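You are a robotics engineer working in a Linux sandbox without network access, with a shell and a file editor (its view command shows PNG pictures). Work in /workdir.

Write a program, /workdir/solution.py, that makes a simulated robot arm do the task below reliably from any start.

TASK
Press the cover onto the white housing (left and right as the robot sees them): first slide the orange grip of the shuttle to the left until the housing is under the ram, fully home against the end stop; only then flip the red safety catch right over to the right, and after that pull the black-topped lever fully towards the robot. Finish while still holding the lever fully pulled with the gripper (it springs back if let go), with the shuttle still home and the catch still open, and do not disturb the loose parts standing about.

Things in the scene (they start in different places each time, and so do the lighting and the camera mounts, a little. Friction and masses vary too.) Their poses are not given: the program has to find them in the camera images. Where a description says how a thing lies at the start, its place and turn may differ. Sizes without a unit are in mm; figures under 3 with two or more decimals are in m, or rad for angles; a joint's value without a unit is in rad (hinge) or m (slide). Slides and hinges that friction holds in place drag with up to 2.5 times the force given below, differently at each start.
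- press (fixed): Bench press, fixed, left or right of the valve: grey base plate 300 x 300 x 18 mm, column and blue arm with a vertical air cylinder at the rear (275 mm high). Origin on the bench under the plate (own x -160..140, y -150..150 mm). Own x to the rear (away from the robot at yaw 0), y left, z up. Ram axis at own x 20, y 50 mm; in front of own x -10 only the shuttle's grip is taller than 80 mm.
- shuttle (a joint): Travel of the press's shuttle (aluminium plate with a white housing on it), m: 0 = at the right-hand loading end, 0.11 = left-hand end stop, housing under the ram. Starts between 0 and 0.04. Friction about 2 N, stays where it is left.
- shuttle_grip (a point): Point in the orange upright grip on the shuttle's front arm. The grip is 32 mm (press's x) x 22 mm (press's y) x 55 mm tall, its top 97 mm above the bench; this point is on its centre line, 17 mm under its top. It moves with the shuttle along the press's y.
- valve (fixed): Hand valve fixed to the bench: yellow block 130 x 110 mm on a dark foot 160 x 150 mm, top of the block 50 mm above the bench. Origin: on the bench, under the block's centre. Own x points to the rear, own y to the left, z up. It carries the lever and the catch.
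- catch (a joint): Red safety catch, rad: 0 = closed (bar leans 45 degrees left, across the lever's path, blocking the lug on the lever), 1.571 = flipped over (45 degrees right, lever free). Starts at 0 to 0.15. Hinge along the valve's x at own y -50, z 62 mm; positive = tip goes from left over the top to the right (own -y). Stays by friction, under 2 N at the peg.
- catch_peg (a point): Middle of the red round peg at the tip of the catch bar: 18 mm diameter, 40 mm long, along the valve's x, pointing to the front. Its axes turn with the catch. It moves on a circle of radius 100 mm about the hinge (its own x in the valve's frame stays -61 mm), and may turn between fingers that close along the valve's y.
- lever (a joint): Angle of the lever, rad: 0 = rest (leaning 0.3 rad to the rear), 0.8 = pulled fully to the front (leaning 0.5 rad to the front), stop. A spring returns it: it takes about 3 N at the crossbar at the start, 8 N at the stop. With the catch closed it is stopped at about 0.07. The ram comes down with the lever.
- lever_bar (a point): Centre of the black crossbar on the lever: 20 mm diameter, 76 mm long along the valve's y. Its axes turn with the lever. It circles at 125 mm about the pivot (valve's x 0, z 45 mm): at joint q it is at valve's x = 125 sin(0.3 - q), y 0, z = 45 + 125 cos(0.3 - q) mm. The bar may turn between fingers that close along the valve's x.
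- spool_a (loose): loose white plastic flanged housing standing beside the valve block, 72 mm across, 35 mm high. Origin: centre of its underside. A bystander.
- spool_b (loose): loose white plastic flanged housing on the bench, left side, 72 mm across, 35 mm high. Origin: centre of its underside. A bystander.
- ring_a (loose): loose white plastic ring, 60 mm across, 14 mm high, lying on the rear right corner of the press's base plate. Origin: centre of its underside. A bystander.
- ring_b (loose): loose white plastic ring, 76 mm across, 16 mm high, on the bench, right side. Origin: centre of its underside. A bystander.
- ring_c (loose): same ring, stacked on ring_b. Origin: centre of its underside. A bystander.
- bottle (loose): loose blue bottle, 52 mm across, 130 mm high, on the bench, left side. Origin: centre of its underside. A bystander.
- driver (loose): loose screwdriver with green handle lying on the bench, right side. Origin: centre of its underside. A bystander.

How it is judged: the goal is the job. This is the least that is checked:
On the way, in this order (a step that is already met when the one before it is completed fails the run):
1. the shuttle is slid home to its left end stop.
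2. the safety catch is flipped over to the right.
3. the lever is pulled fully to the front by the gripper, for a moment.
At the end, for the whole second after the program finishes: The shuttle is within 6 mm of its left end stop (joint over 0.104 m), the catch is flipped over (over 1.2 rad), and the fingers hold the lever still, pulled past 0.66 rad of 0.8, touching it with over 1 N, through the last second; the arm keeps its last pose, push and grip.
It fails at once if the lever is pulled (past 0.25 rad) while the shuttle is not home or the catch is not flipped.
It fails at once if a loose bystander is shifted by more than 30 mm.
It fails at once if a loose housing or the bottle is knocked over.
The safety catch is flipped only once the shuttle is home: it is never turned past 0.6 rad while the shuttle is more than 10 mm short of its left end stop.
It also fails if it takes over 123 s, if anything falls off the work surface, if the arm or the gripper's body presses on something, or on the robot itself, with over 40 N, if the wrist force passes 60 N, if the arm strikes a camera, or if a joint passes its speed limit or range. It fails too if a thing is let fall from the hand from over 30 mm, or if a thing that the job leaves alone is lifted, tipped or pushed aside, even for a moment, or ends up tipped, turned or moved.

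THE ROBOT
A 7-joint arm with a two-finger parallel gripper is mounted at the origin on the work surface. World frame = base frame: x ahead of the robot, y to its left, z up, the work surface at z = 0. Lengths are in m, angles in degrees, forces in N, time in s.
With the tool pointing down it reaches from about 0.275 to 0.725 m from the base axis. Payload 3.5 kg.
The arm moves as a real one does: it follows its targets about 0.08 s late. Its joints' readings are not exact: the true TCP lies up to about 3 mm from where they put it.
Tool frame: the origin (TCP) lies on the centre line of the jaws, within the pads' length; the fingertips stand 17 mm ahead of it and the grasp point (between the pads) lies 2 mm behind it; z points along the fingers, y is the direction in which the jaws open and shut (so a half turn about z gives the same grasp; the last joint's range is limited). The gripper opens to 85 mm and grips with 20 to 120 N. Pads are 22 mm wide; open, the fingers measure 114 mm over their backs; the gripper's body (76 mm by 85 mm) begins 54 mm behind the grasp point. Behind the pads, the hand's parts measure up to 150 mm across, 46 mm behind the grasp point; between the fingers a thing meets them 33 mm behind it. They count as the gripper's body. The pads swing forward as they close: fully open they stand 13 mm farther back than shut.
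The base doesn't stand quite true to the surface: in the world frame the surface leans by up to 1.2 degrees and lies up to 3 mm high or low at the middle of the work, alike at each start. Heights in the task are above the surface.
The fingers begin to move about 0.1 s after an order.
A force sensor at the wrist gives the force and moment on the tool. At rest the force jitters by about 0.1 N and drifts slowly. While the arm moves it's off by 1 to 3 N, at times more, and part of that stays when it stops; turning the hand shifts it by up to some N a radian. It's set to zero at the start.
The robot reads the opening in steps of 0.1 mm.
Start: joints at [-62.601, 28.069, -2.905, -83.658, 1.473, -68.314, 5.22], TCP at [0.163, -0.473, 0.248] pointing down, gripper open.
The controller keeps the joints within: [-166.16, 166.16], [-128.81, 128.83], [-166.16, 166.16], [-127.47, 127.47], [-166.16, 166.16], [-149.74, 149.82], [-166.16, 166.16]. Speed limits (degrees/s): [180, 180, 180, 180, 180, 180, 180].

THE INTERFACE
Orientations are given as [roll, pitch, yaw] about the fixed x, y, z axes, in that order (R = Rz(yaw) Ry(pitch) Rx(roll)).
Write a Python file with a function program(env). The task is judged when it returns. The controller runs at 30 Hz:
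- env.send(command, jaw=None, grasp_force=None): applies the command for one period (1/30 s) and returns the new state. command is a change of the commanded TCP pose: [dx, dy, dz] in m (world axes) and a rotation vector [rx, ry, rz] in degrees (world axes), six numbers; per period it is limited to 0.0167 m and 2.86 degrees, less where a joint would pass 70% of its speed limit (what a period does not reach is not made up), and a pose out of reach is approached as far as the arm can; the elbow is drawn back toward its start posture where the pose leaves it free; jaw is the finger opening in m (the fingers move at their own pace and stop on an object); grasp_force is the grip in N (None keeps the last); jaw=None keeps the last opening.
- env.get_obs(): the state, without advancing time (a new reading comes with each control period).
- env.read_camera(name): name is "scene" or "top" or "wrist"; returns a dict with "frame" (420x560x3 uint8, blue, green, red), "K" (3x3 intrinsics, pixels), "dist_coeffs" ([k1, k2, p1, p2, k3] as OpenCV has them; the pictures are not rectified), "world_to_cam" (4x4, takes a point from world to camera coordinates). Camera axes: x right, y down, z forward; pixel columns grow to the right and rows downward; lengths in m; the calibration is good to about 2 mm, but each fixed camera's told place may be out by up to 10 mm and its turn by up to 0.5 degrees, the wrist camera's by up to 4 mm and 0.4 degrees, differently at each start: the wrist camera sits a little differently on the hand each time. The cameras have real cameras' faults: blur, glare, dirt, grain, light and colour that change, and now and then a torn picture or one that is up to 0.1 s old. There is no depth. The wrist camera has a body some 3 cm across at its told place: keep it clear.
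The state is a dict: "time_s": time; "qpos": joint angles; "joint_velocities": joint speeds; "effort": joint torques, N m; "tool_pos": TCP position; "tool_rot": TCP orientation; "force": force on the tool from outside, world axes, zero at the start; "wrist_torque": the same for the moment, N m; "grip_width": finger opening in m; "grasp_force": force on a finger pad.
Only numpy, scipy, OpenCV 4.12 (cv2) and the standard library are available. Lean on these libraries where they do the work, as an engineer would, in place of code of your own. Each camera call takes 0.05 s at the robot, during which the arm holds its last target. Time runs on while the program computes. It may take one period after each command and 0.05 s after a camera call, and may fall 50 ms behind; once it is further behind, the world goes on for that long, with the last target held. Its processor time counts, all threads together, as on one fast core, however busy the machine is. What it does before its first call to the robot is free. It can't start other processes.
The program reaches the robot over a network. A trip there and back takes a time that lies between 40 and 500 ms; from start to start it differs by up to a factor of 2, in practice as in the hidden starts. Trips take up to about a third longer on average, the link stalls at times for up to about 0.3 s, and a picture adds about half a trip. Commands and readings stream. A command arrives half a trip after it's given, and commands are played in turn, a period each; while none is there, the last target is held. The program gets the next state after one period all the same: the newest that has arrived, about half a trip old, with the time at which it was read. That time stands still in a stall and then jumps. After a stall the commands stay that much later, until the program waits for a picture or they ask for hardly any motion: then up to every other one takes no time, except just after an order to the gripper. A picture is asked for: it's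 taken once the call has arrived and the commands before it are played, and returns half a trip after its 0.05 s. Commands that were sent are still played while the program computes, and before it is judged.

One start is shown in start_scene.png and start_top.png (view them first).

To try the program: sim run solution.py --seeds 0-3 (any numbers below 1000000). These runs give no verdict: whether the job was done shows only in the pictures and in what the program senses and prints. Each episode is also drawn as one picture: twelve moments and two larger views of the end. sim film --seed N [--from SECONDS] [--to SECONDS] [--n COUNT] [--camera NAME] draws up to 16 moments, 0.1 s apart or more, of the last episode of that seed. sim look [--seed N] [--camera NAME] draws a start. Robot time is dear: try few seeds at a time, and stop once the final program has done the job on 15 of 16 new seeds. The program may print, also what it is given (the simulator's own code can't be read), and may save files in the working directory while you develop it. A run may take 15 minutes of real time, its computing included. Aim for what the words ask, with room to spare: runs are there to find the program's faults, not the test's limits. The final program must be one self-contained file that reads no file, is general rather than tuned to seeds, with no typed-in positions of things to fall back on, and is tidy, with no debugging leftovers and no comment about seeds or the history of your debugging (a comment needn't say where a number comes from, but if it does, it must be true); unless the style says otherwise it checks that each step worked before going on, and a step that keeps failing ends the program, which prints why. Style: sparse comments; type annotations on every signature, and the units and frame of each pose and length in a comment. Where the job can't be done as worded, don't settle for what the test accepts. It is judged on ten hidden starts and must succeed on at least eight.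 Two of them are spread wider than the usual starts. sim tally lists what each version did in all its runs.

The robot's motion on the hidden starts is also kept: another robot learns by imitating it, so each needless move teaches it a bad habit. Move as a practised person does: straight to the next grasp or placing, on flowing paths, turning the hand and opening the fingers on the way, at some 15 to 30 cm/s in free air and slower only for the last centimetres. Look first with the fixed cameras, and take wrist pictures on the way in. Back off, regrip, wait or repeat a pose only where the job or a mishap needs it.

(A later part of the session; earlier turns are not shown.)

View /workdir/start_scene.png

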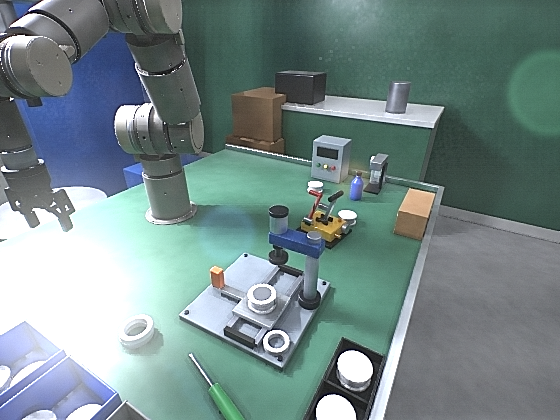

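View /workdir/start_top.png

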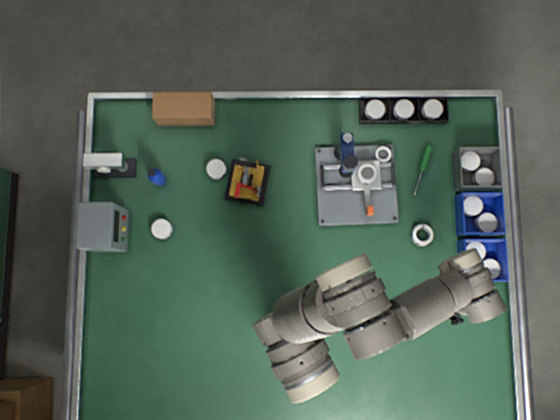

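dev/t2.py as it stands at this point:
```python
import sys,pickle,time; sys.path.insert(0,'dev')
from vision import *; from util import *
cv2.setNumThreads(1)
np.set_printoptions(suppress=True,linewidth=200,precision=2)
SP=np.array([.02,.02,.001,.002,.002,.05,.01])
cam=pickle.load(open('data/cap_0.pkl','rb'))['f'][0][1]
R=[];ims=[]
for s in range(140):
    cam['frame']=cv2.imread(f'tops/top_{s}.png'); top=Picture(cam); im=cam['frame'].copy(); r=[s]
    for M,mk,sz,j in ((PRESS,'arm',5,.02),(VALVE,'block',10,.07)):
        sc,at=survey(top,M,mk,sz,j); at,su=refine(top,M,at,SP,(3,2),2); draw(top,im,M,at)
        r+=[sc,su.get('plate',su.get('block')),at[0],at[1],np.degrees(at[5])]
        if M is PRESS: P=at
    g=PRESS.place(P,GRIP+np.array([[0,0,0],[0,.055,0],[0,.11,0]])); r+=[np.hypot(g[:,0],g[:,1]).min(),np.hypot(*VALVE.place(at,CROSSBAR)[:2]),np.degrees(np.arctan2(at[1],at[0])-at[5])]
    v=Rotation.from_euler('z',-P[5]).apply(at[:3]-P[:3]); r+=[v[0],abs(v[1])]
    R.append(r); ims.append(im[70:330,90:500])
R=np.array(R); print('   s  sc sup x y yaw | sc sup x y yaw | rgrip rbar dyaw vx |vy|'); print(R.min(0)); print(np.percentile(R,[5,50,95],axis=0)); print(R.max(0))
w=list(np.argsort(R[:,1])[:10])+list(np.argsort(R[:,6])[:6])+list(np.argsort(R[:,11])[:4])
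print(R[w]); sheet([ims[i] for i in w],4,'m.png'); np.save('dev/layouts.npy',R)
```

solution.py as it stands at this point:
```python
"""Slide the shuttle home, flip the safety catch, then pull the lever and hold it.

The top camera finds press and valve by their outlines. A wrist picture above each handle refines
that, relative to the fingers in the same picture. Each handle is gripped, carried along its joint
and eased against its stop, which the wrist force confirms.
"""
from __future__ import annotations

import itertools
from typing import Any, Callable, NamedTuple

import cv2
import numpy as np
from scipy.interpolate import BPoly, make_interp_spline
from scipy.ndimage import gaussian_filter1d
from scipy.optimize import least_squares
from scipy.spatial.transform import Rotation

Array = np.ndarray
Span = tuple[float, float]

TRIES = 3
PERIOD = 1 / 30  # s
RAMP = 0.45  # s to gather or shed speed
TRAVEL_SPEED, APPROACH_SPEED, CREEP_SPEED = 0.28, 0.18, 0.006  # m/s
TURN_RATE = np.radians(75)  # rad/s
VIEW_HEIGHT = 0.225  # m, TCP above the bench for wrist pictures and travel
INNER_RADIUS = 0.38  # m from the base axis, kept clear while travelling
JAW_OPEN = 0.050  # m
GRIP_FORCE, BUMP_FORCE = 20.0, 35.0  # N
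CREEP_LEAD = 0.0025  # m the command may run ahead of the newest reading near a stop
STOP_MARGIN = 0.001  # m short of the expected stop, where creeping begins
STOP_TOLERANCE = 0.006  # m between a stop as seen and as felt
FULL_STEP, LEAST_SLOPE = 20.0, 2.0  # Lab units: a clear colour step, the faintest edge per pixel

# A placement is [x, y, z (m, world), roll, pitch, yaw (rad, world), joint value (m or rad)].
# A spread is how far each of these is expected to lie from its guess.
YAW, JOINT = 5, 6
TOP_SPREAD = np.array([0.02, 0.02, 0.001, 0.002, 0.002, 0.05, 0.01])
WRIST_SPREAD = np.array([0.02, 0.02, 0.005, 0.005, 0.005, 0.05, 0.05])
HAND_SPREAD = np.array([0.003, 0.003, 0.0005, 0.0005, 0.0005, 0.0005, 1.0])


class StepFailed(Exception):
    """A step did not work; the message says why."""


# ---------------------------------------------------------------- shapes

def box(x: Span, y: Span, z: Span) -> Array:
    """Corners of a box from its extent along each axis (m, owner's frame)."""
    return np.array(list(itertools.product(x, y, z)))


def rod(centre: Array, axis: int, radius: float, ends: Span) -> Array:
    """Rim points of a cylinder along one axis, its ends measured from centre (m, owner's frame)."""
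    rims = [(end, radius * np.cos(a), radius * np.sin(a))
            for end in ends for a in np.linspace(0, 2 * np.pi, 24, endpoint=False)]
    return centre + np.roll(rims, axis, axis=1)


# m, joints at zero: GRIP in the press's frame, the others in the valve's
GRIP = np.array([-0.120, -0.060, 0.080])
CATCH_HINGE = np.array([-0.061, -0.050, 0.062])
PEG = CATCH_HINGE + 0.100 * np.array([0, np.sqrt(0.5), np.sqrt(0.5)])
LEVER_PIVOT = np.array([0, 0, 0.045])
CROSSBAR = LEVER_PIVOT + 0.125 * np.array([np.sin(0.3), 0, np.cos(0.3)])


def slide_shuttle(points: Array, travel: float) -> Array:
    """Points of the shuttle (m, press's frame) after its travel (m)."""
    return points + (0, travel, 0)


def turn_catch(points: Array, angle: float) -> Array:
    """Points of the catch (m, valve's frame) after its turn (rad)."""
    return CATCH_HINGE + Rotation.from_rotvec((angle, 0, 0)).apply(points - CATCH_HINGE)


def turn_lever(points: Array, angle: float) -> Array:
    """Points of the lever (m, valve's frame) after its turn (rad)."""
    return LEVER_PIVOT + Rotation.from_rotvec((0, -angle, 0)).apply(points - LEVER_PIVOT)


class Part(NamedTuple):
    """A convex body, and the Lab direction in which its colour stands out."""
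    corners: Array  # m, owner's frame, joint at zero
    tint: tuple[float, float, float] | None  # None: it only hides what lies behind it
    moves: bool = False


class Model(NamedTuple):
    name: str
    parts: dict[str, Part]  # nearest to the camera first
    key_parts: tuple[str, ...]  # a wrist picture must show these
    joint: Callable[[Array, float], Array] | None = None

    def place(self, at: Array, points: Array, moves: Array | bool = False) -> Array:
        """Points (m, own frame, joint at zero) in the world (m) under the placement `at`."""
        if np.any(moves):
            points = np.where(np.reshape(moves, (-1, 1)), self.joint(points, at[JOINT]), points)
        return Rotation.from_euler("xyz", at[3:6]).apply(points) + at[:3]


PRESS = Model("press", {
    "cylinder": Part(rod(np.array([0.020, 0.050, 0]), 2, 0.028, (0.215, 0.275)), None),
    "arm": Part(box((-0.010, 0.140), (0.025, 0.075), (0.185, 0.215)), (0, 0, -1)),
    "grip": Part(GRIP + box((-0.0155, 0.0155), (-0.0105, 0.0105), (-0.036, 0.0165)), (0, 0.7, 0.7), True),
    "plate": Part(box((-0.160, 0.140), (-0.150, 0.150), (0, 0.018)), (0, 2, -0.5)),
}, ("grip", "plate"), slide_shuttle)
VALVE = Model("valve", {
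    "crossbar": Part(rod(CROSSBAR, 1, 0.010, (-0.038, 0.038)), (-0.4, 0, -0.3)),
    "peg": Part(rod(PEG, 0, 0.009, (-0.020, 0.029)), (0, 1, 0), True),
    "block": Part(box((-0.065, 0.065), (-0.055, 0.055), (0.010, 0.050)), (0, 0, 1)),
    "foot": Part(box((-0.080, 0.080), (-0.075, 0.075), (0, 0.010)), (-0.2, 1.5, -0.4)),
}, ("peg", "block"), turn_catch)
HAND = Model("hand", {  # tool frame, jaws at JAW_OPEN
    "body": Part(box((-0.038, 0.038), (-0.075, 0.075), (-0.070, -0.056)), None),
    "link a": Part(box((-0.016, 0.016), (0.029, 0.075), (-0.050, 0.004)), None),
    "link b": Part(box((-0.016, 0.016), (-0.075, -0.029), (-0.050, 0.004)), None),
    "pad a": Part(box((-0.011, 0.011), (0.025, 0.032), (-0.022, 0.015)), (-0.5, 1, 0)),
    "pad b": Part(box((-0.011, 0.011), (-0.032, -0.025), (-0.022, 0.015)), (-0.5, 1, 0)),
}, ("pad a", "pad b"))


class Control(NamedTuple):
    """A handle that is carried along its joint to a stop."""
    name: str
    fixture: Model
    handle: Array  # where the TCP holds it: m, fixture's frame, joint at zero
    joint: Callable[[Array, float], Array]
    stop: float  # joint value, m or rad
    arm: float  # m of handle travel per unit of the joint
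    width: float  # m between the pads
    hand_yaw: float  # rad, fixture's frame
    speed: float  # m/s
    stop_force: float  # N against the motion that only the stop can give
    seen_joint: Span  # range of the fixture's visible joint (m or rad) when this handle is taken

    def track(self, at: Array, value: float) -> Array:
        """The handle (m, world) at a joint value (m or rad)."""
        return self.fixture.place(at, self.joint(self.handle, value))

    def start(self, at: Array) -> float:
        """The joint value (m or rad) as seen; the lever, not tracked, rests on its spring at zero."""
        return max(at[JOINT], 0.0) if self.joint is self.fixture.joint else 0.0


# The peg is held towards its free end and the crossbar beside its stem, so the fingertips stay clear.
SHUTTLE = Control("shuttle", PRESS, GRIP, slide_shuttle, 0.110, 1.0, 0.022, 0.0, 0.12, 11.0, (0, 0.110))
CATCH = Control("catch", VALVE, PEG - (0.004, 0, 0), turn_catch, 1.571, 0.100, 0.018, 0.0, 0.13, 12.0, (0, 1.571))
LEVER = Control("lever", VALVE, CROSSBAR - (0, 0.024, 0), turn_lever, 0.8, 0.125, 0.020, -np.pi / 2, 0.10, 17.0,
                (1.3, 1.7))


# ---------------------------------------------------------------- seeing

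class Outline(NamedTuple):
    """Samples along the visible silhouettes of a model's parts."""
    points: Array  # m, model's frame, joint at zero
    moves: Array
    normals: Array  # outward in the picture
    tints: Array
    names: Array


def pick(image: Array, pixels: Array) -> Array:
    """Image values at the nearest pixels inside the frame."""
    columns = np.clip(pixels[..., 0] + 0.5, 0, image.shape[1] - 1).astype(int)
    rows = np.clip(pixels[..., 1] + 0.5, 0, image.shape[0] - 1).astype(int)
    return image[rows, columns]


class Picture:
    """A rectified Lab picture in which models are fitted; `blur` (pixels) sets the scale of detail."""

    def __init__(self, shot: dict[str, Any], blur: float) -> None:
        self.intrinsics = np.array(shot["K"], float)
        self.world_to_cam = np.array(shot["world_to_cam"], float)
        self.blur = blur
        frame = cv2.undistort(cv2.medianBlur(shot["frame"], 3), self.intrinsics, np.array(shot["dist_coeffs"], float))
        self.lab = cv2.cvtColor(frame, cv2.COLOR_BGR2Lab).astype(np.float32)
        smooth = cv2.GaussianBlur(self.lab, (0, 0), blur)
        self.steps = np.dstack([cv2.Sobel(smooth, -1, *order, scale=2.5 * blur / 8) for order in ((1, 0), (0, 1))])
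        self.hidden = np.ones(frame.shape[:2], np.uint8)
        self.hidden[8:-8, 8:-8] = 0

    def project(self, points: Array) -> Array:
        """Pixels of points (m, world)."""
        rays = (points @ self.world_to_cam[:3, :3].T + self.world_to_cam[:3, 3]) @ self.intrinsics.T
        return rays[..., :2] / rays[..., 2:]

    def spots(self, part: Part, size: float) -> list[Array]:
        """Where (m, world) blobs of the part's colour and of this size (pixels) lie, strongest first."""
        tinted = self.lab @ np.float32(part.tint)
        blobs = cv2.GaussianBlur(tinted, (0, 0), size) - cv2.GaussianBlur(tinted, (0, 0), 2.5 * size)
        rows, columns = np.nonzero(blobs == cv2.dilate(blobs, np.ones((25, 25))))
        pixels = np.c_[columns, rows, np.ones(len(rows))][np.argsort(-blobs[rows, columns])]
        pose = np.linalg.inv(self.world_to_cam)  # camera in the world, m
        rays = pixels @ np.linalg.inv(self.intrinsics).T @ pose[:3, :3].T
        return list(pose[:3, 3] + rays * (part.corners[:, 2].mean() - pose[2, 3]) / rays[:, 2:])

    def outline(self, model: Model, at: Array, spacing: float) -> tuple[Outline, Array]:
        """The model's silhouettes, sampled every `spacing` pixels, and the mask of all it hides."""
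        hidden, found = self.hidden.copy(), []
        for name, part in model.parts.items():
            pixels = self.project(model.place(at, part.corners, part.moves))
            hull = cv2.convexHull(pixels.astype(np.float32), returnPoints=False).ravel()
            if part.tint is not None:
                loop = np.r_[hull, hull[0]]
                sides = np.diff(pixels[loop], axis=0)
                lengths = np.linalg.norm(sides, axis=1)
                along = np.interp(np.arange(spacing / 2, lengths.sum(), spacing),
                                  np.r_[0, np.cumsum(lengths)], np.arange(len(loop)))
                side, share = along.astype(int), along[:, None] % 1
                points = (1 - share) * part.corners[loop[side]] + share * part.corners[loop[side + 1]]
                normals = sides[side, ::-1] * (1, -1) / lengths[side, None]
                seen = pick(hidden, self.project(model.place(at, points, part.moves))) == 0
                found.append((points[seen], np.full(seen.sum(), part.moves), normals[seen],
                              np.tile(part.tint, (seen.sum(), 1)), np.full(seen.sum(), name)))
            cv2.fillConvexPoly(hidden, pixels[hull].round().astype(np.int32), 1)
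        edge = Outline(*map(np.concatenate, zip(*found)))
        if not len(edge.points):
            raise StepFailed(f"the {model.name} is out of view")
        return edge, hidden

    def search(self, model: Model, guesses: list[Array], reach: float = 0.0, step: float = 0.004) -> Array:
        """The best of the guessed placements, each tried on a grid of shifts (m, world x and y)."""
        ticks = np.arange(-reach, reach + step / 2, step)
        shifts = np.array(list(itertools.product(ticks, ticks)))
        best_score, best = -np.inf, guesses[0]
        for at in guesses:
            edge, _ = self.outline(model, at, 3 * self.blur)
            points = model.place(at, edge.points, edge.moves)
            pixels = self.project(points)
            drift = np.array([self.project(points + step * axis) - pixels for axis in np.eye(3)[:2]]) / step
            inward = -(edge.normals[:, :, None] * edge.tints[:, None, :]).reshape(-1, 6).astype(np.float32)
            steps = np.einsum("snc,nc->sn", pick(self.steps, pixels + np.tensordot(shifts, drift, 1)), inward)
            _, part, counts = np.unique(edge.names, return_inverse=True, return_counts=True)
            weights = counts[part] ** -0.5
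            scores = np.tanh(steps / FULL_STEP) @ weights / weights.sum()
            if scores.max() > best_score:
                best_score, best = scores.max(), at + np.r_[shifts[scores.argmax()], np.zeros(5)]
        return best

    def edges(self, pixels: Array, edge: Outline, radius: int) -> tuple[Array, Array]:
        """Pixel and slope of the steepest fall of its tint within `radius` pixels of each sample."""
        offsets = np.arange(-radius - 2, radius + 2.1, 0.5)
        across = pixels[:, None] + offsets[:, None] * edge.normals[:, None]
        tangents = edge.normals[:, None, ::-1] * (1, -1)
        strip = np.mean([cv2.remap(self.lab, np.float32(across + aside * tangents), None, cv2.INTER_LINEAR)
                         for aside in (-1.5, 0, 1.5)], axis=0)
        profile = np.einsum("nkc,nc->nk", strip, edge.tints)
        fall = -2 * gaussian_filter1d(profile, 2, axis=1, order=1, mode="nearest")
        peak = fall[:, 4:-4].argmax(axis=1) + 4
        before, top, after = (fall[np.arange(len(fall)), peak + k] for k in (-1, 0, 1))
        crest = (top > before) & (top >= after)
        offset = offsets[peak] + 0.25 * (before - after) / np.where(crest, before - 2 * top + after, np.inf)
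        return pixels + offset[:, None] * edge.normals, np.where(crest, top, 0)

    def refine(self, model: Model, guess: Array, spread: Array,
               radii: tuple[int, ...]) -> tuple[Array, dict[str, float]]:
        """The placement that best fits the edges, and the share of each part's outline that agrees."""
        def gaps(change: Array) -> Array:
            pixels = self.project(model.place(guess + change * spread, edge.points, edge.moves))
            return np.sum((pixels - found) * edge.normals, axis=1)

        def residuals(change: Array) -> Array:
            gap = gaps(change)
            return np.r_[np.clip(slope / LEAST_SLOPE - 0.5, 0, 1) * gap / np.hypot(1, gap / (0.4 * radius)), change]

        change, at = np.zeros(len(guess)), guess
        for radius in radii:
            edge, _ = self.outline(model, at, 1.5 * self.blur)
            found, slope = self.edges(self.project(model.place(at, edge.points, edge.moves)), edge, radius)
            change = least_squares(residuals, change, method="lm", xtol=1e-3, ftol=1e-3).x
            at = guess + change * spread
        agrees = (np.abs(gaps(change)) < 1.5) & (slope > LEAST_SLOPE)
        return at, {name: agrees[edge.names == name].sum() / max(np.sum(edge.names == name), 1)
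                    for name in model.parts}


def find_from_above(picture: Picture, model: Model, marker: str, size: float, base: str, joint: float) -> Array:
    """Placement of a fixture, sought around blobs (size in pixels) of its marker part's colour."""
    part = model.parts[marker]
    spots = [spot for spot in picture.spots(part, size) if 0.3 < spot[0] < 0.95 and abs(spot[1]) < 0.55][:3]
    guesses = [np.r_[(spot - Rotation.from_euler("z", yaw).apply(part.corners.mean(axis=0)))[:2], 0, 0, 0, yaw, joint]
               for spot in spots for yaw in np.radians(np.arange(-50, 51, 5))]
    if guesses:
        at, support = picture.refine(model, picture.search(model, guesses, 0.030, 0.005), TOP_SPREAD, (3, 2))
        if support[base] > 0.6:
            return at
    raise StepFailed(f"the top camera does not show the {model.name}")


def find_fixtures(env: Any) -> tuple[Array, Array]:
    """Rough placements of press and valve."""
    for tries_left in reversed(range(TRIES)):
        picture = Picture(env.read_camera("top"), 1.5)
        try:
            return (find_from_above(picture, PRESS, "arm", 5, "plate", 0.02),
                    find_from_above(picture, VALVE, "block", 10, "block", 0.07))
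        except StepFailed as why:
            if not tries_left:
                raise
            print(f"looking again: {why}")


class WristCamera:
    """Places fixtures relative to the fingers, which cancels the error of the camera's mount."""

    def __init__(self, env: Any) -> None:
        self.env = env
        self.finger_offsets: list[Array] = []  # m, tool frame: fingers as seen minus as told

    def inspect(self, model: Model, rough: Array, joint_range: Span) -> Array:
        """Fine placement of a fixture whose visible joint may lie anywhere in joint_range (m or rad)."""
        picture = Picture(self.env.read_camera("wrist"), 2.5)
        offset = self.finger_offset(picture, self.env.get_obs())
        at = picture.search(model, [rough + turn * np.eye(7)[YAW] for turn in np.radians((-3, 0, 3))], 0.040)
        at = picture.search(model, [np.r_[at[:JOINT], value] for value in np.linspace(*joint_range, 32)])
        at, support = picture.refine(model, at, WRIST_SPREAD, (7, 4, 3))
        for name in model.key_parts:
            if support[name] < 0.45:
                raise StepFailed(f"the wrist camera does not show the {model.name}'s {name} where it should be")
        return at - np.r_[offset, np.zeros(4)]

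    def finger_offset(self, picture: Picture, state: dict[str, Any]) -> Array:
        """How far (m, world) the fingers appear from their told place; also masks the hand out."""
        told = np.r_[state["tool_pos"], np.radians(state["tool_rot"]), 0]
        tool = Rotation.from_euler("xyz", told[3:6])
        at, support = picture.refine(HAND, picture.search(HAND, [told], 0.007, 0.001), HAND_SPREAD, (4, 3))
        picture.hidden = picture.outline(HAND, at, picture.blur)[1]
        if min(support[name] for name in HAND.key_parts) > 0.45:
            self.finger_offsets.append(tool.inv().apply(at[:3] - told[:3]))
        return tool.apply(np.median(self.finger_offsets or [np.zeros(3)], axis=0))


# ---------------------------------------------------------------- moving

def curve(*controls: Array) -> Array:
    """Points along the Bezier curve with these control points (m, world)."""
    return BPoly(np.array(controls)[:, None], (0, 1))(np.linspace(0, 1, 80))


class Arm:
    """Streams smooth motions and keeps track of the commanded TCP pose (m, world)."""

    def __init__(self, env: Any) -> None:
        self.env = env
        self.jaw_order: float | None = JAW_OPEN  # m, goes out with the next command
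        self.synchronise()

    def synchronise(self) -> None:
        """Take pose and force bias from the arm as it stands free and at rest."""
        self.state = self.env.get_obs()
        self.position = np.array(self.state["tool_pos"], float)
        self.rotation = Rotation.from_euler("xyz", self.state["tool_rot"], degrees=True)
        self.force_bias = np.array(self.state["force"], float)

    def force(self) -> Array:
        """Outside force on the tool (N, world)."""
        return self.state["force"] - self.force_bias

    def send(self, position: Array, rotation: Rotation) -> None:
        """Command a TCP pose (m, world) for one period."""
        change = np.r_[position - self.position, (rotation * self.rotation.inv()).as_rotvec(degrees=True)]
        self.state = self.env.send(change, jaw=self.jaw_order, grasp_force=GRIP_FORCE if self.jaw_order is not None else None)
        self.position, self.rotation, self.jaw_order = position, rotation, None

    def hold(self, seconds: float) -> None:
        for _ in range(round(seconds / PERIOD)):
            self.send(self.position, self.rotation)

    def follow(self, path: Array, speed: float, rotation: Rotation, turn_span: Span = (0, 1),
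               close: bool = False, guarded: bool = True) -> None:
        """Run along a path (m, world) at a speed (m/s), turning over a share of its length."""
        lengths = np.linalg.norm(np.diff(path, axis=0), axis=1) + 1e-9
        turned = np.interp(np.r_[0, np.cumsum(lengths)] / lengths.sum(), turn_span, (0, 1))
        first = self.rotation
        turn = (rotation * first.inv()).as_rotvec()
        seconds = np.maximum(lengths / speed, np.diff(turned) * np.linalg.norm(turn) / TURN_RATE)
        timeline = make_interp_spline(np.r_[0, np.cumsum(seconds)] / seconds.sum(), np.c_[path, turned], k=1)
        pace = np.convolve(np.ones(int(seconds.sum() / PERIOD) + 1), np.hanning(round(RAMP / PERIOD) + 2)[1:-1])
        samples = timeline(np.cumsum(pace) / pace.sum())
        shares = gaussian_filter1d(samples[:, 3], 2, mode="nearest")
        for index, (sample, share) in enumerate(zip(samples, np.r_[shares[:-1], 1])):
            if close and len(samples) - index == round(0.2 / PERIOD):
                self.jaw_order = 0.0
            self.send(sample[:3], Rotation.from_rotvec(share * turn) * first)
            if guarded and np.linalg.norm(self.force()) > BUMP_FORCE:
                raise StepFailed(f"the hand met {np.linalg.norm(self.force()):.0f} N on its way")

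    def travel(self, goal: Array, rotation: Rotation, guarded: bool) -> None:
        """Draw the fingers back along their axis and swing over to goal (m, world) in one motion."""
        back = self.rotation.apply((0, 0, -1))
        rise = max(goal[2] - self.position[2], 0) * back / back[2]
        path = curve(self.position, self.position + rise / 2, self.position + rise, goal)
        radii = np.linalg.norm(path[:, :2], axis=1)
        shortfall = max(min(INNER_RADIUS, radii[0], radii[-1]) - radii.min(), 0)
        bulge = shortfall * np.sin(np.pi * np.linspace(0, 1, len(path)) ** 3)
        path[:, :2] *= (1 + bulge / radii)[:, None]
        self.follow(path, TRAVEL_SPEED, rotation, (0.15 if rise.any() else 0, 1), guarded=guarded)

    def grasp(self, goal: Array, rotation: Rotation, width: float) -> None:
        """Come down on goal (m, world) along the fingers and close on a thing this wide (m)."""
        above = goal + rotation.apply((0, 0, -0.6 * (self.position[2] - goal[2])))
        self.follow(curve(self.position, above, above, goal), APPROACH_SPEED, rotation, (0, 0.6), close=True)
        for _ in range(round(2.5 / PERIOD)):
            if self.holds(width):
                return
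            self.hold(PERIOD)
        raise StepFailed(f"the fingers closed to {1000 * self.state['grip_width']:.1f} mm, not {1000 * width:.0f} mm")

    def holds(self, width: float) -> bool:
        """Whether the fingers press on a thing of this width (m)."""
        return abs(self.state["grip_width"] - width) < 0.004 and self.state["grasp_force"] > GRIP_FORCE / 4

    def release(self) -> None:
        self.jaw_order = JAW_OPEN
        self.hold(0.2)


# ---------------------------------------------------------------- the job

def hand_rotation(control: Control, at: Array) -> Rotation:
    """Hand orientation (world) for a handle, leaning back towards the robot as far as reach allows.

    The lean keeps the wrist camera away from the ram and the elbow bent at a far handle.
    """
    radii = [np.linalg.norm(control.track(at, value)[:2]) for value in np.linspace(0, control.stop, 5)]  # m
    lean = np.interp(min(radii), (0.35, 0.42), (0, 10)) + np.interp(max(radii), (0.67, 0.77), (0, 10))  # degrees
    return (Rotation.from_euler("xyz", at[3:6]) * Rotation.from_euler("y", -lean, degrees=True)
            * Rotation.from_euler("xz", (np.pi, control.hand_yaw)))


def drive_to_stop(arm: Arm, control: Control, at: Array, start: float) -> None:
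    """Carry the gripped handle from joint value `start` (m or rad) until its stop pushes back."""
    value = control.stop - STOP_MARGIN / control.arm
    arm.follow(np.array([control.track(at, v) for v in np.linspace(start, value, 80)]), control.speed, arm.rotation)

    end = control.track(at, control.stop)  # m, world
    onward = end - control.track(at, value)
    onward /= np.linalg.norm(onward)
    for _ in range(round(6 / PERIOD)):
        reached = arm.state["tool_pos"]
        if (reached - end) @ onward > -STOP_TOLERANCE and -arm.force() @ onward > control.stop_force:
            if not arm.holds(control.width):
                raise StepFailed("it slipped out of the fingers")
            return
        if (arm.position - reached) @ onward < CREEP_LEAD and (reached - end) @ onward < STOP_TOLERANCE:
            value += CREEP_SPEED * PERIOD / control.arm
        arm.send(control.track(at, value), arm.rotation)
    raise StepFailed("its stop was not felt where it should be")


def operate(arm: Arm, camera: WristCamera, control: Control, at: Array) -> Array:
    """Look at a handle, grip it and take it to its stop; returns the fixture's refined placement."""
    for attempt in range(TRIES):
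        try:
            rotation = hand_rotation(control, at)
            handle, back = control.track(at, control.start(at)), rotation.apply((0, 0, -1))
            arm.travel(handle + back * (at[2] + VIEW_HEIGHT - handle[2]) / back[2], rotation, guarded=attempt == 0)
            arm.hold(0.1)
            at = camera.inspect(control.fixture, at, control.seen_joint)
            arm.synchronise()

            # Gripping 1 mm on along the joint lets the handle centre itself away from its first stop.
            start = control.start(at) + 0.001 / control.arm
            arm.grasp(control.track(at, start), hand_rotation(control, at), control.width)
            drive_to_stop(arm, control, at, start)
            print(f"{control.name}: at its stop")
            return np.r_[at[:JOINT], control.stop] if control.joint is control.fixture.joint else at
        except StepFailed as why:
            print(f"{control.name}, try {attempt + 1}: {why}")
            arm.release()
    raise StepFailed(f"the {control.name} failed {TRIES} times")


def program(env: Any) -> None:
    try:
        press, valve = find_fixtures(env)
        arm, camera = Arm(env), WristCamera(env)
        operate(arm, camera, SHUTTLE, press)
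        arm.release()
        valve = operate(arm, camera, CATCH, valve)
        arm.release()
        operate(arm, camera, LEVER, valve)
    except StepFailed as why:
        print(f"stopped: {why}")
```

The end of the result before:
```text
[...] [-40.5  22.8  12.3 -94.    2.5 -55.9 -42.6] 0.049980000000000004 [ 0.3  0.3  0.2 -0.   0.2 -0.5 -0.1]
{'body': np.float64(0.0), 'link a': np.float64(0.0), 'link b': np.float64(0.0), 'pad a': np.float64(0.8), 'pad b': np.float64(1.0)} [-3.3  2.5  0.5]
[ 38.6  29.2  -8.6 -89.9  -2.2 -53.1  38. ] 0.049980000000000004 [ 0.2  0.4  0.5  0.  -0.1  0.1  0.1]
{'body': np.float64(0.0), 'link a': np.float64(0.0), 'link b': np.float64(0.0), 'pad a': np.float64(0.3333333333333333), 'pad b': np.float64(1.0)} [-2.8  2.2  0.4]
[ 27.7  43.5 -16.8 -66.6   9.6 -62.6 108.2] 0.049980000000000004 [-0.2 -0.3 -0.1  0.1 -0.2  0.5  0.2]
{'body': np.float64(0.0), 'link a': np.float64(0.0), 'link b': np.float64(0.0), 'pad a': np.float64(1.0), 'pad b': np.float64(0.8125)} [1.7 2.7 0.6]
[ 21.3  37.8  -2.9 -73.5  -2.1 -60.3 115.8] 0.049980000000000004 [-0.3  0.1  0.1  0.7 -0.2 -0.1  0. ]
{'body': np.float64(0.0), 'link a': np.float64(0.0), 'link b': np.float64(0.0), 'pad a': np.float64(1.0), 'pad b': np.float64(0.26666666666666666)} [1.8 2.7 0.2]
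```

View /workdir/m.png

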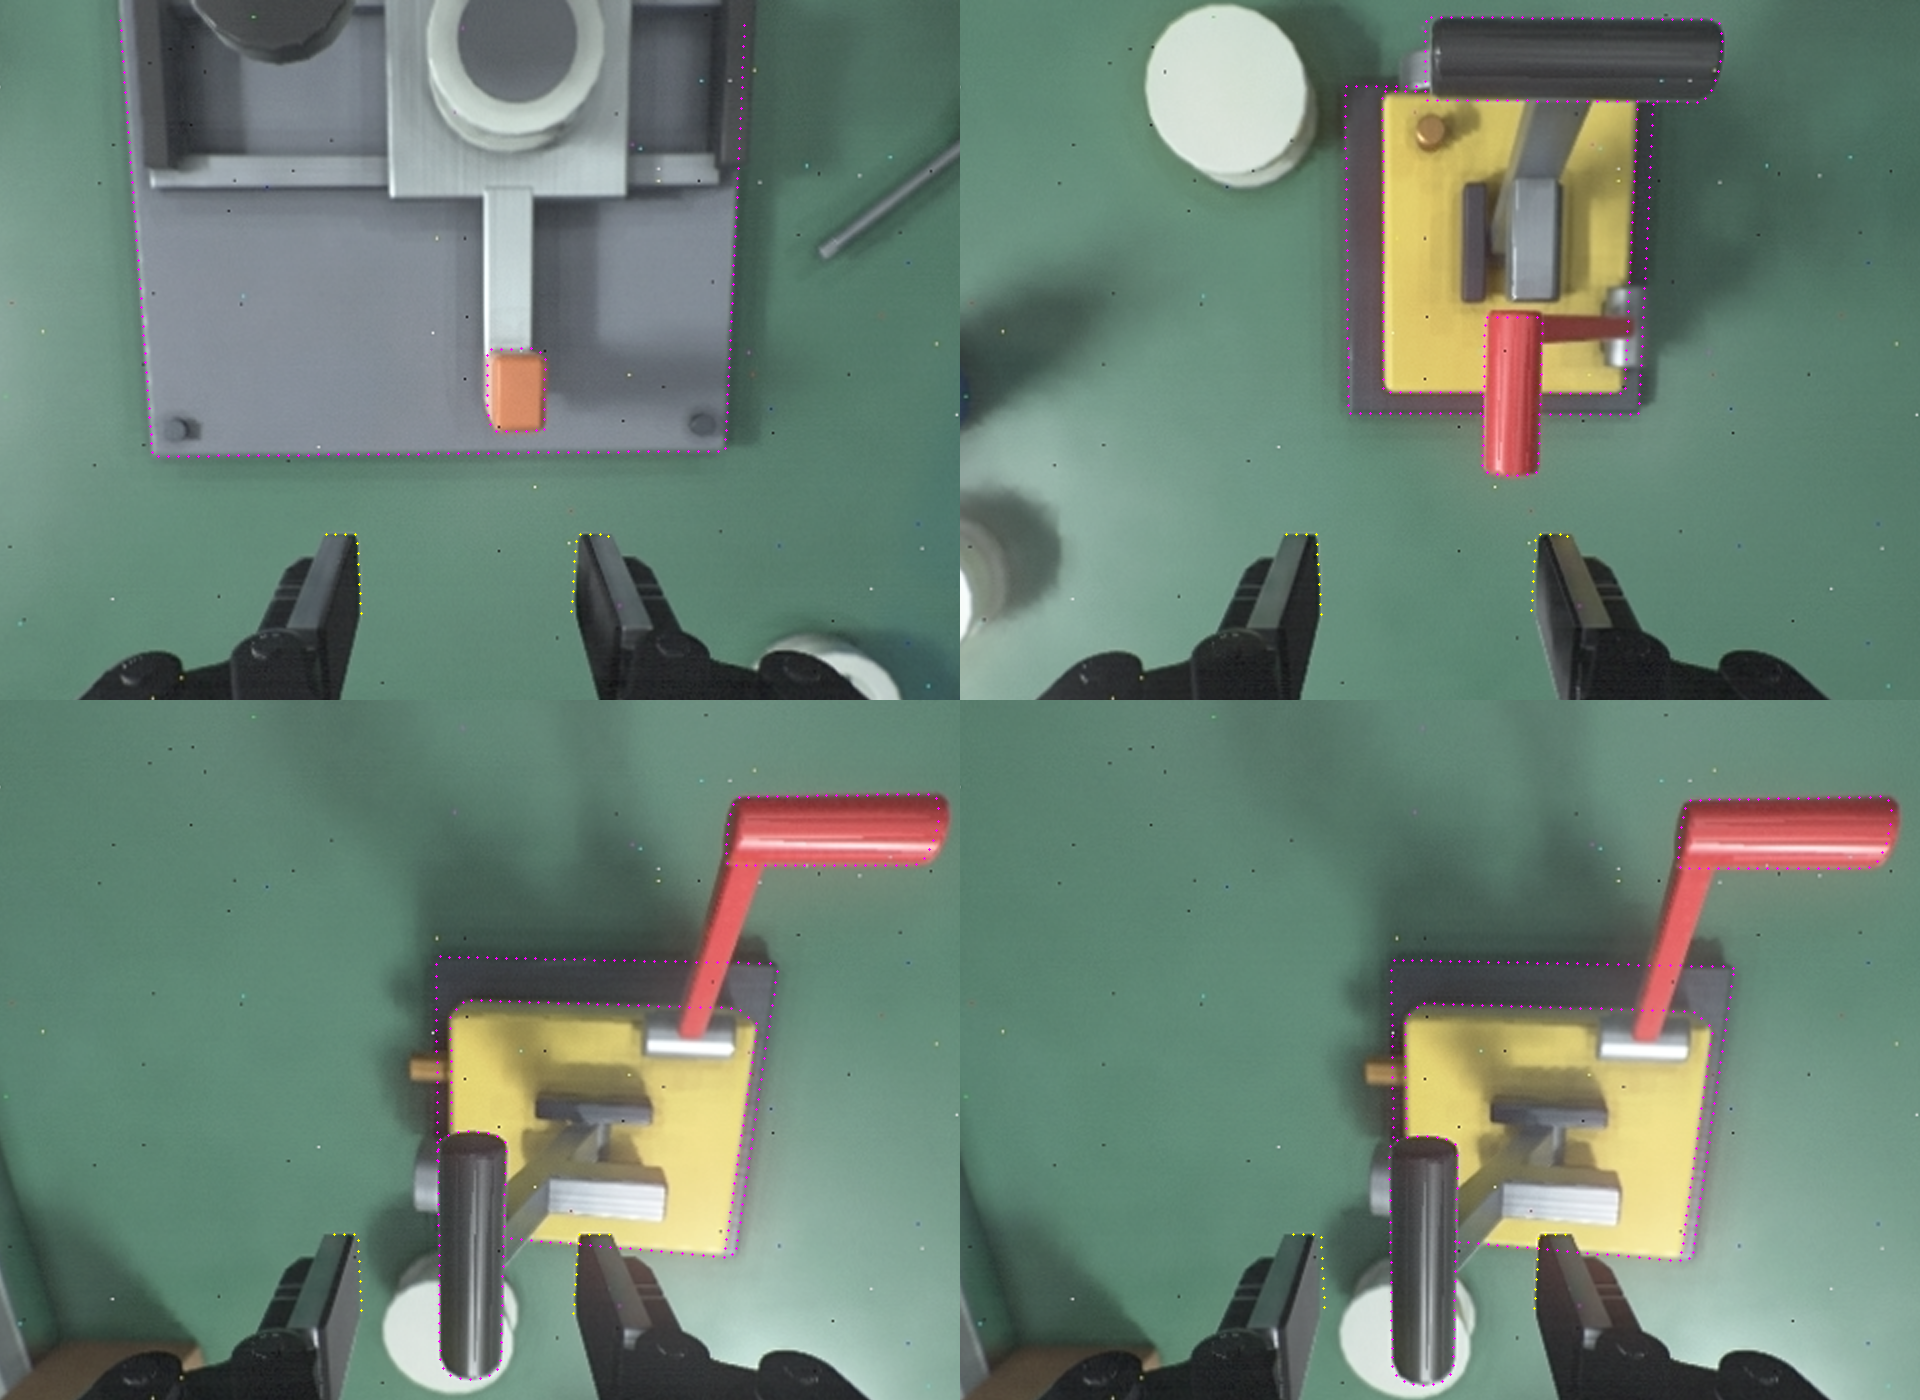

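```bash
cd /workdir; python3 - <<'E'
import re
s=open('solution.py').read()
s=s.replace('''"pad a": Part(box((-0.011, 0.011), (0.025, 0.032), (-0.022, 0.015))''','''"pad a": Part(box((-0.0105, 0.0095), (0.0251, 0.032), (-0.024, 0.012))''')
s=s.replace('''"pad b": Part(box((-0.011, 0.011), (-0.032, -0.025), (-0.022, 0.015))''','''"pad b": Part(box((-0.0105, 0.0095), (-0.032, -0.0251), (-0.024, 0.012))''')
s=s.replace("TRAVEL_SPEED, APPROACH_SPEED, CREEP_SPEED = 0.28, 0.18, 0.006  # m/s","TRAVEL_SPEED, APPROACH_SPEED, CREEP_SPEED = 0.28, 0.18, 0.012  # m/s")
s=s.replace('''CREEP_LEAD = 0.0025  # m the command may run ahead of the newest reading near a stop
STOP_MARGIN = 0.001  # m short of the expected stop, where creeping begins
''','')
s=s.replace('''    seen_joint: Span ''','''    overrun: float  # m the stroke is aimed past the stop, as the arm yields to the load
    lead: float  # m the command may be ahead of the newest reading at the stop, which caps the push
    seen_joint: Span ''')
a=s.index('SHUTTLE = Control'); b=s.index('# ---------------------------------------------------------------- seeing')
s=s[:a]+'''SHUTTLE = Control("shuttle", PRESS, GRIP, slide_shuttle, stop=0.110, arm=1.0, width=0.022, hand_yaw=0.0,
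                  speed=0.13, stop_force=10.0, overrun=0.0005, lead=0.0025, seen_joint=(0, 0.110))
CATCH = Control("catch", VALVE, PEG - (0.004, 0, 0), turn_catch, stop=1.571, arm=0.100, width=0.018, hand_yaw=0.0,
                speed=0.13, stop_force=12.0, overrun=0.001, lead=0.003, seen_joint=(0, 1.571))
LEVER = Control("lever", VALVE, CROSSBAR - (0, 0.024, 0), turn_lever, stop=0.8, arm=0.125, width=0.020,
                hand_yaw=-np.pi / 2, speed=0.11, stop_force=16.0, overrun=0.007, lead=0.012, seen_joint=(1.3, 1.7))


'''+s[b:]
a=s.index('def drive_to_stop'); b=s.index('def operate')
s=s[:a]+'''def drive_to_stop(arm: Arm, control: Control, at: Array, start: float) -> None:
    """Carry the gripped handle from joint value `start` (m or rad) until its stop pushes back."""
    value = control.stop + control.overrun / control.arm
    arm.follow(np.array([control.track(at, v) for v in np.linspace(start, value, 80)]), control.speed, arm.rotation)

    end = control.track(at, control.stop)  # m, world
    onward = (end - control.track(at, control.stop - 0.001 / control.arm)) / 0.001
    for waited in np.arange(0, 5, PERIOD):
        beyond = (arm.state["tool_pos"] - end) @ onward  # m
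        if beyond > -STOP_TOLERANCE and -arm.force() @ onward > control.stop_force:
            if not arm.holds(control.width):
                raise StepFailed("it slipped out of the fingers")
            return
        lead = control.lead * max(waited, 1.0)  # m, grows if the arm proves softer than expected
        if beyond < STOP_TOLERANCE and (arm.position - end) @ onward - beyond < lead:
            value += CREEP_SPEED * PERIOD / control.arm
        arm.send(control.track(at, value), arm.rotation)
    raise StepFailed("its stop was not felt where it should be")


'''+s[b:]
open('solution.py','w').write(s)
import numpy as np
np.set_printoptions(suppress=True,linewidth=200,precision=2)
R=np.load('dev/layouts.npy')
for c,sg in ((11,1),(12,-1),(13,1),(13,-1),(14,-1),(15,1)): print(c,sg,[(int(r[0]),round(r[c],2)) for r in R[np.argsort(sg*R[:,c])[:4]]])
E
cat > dev/sum.py <<'E'
import sys,pickle; sys.path[:0]=['.','dev']
from solution import *
np.set_printoptions(suppress=True,linewidth=220,precision=1,sign=' ')
C={c.name:c for c in (SHUTTLE,CATCH,LEVER)}
for f in sys.argv[1:]:
    R=pickle.load(open(f,'rb')); L=R['log']; Q=np.array([o['qpos'] for *_,o in L])
    print(f,'T %.1f'%L[R.get('end',0)-1][2]['time_s'],'trip %.2f'%(2*(R['shots'][0][2]['time_s']-.05)),'shots',len(R['shots']),'q4',Q[:,3].min().round(),Q[:,3].max().round(),'q7',Q[:,6].min().round(),Q[:,6].max().round(),'q3',Q[:,2].min().round(),Q[:,2].max().round())
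    for r in R['insp']:
        if 'at' in r: print('   ',r['model'],r['at'][:3]*1000,np.degrees(r['at'][3:6]),'%.3f'%r['at'][6],'n',len(r['fo']),np.array(r['fo'][-1:])*1000,'rough err',(r['rough']-r['at'])[:2]*1000,'%.1f'%np.degrees(r['rough']-r['at'])[5])
        else: print('    FAILED look',r['model'])
    for r in R['drive']:
        c=C[r['name']]; at=r['at']; end=c.track(at,c.stop); on=end-c.track(at,c.stop-1e-3/c.arm); on/=np.linalg.norm(on)
        S=[o for *_,o in L[r['i0']:r['i1']+24]]; got=np.array([(o['tool_pos']-end)@on*1000 for o in S]); F=np.array([o['force']-r['bias'] for o in S]); res=-F@on; n=r['i1']-r['i0']-1
        held=np.array([o['grasp_force']>15 for o in S]); t=np.array([o['time_s'] for o in S])
        cmd=(r['p0']+np.sum([l[0][:3] for l in L[r['i0']:r['i1']]],0)-end)@on*1000
        pre=(got>-25)&(got<-8); k=np.nonzero(held)[0][-1]; arr=np.argmax(got>got[k]-2)
        print('    %-8s drag %.1f maxF(stroke) %.0f | detect got %.1f | final cmd %.1f got %.1f res %.0f peak %.0f  k %.1f | dwell %.2f  w %.1f'%(c.name,np.median(res[pre]),np.linalg.norm(F[got<-8],axis=1).max(),got[n],cmd,got[k],res[held].max(),np.linalg.norm(F,axis=1).max(),res[held].max()/(cmd-got[k]),t[k]-t[arr],S[n]['grip_width']*1000))
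E
```

```text
11 1 [(72, np.float64(0.39)), (35, np.float64(0.4)), (2, np.float64(0.4)), (28, np.float64(0.41))]
12 -1 [(103, np.float64(0.75)), (25, np.float64(0.74)), (27, np.float64(0.73)), (136, np.float64(0.73))]
13 1 [(122, np.float64(-42.8)), (25, np.float64(-42.25)), (27, np.float64(-40.42)), (109, np.float64(-40.41))]
13 -1 [(111, np.float64(37.89)), (2, np.float64(35.9)), (102, np.float64(34.22)), (117, np.float64(33.52))]
14 -1 [(139, np.float64(0.1)), (16, np.float64(0.1)), (61, np.float64(0.1)), (35, np.float64(0.09))]
15 1 [(88, np.float64(0.34)), (113, np.float64(0.35)), (72, np.float64(0.36)), (78, np.float64(0.36))]
```

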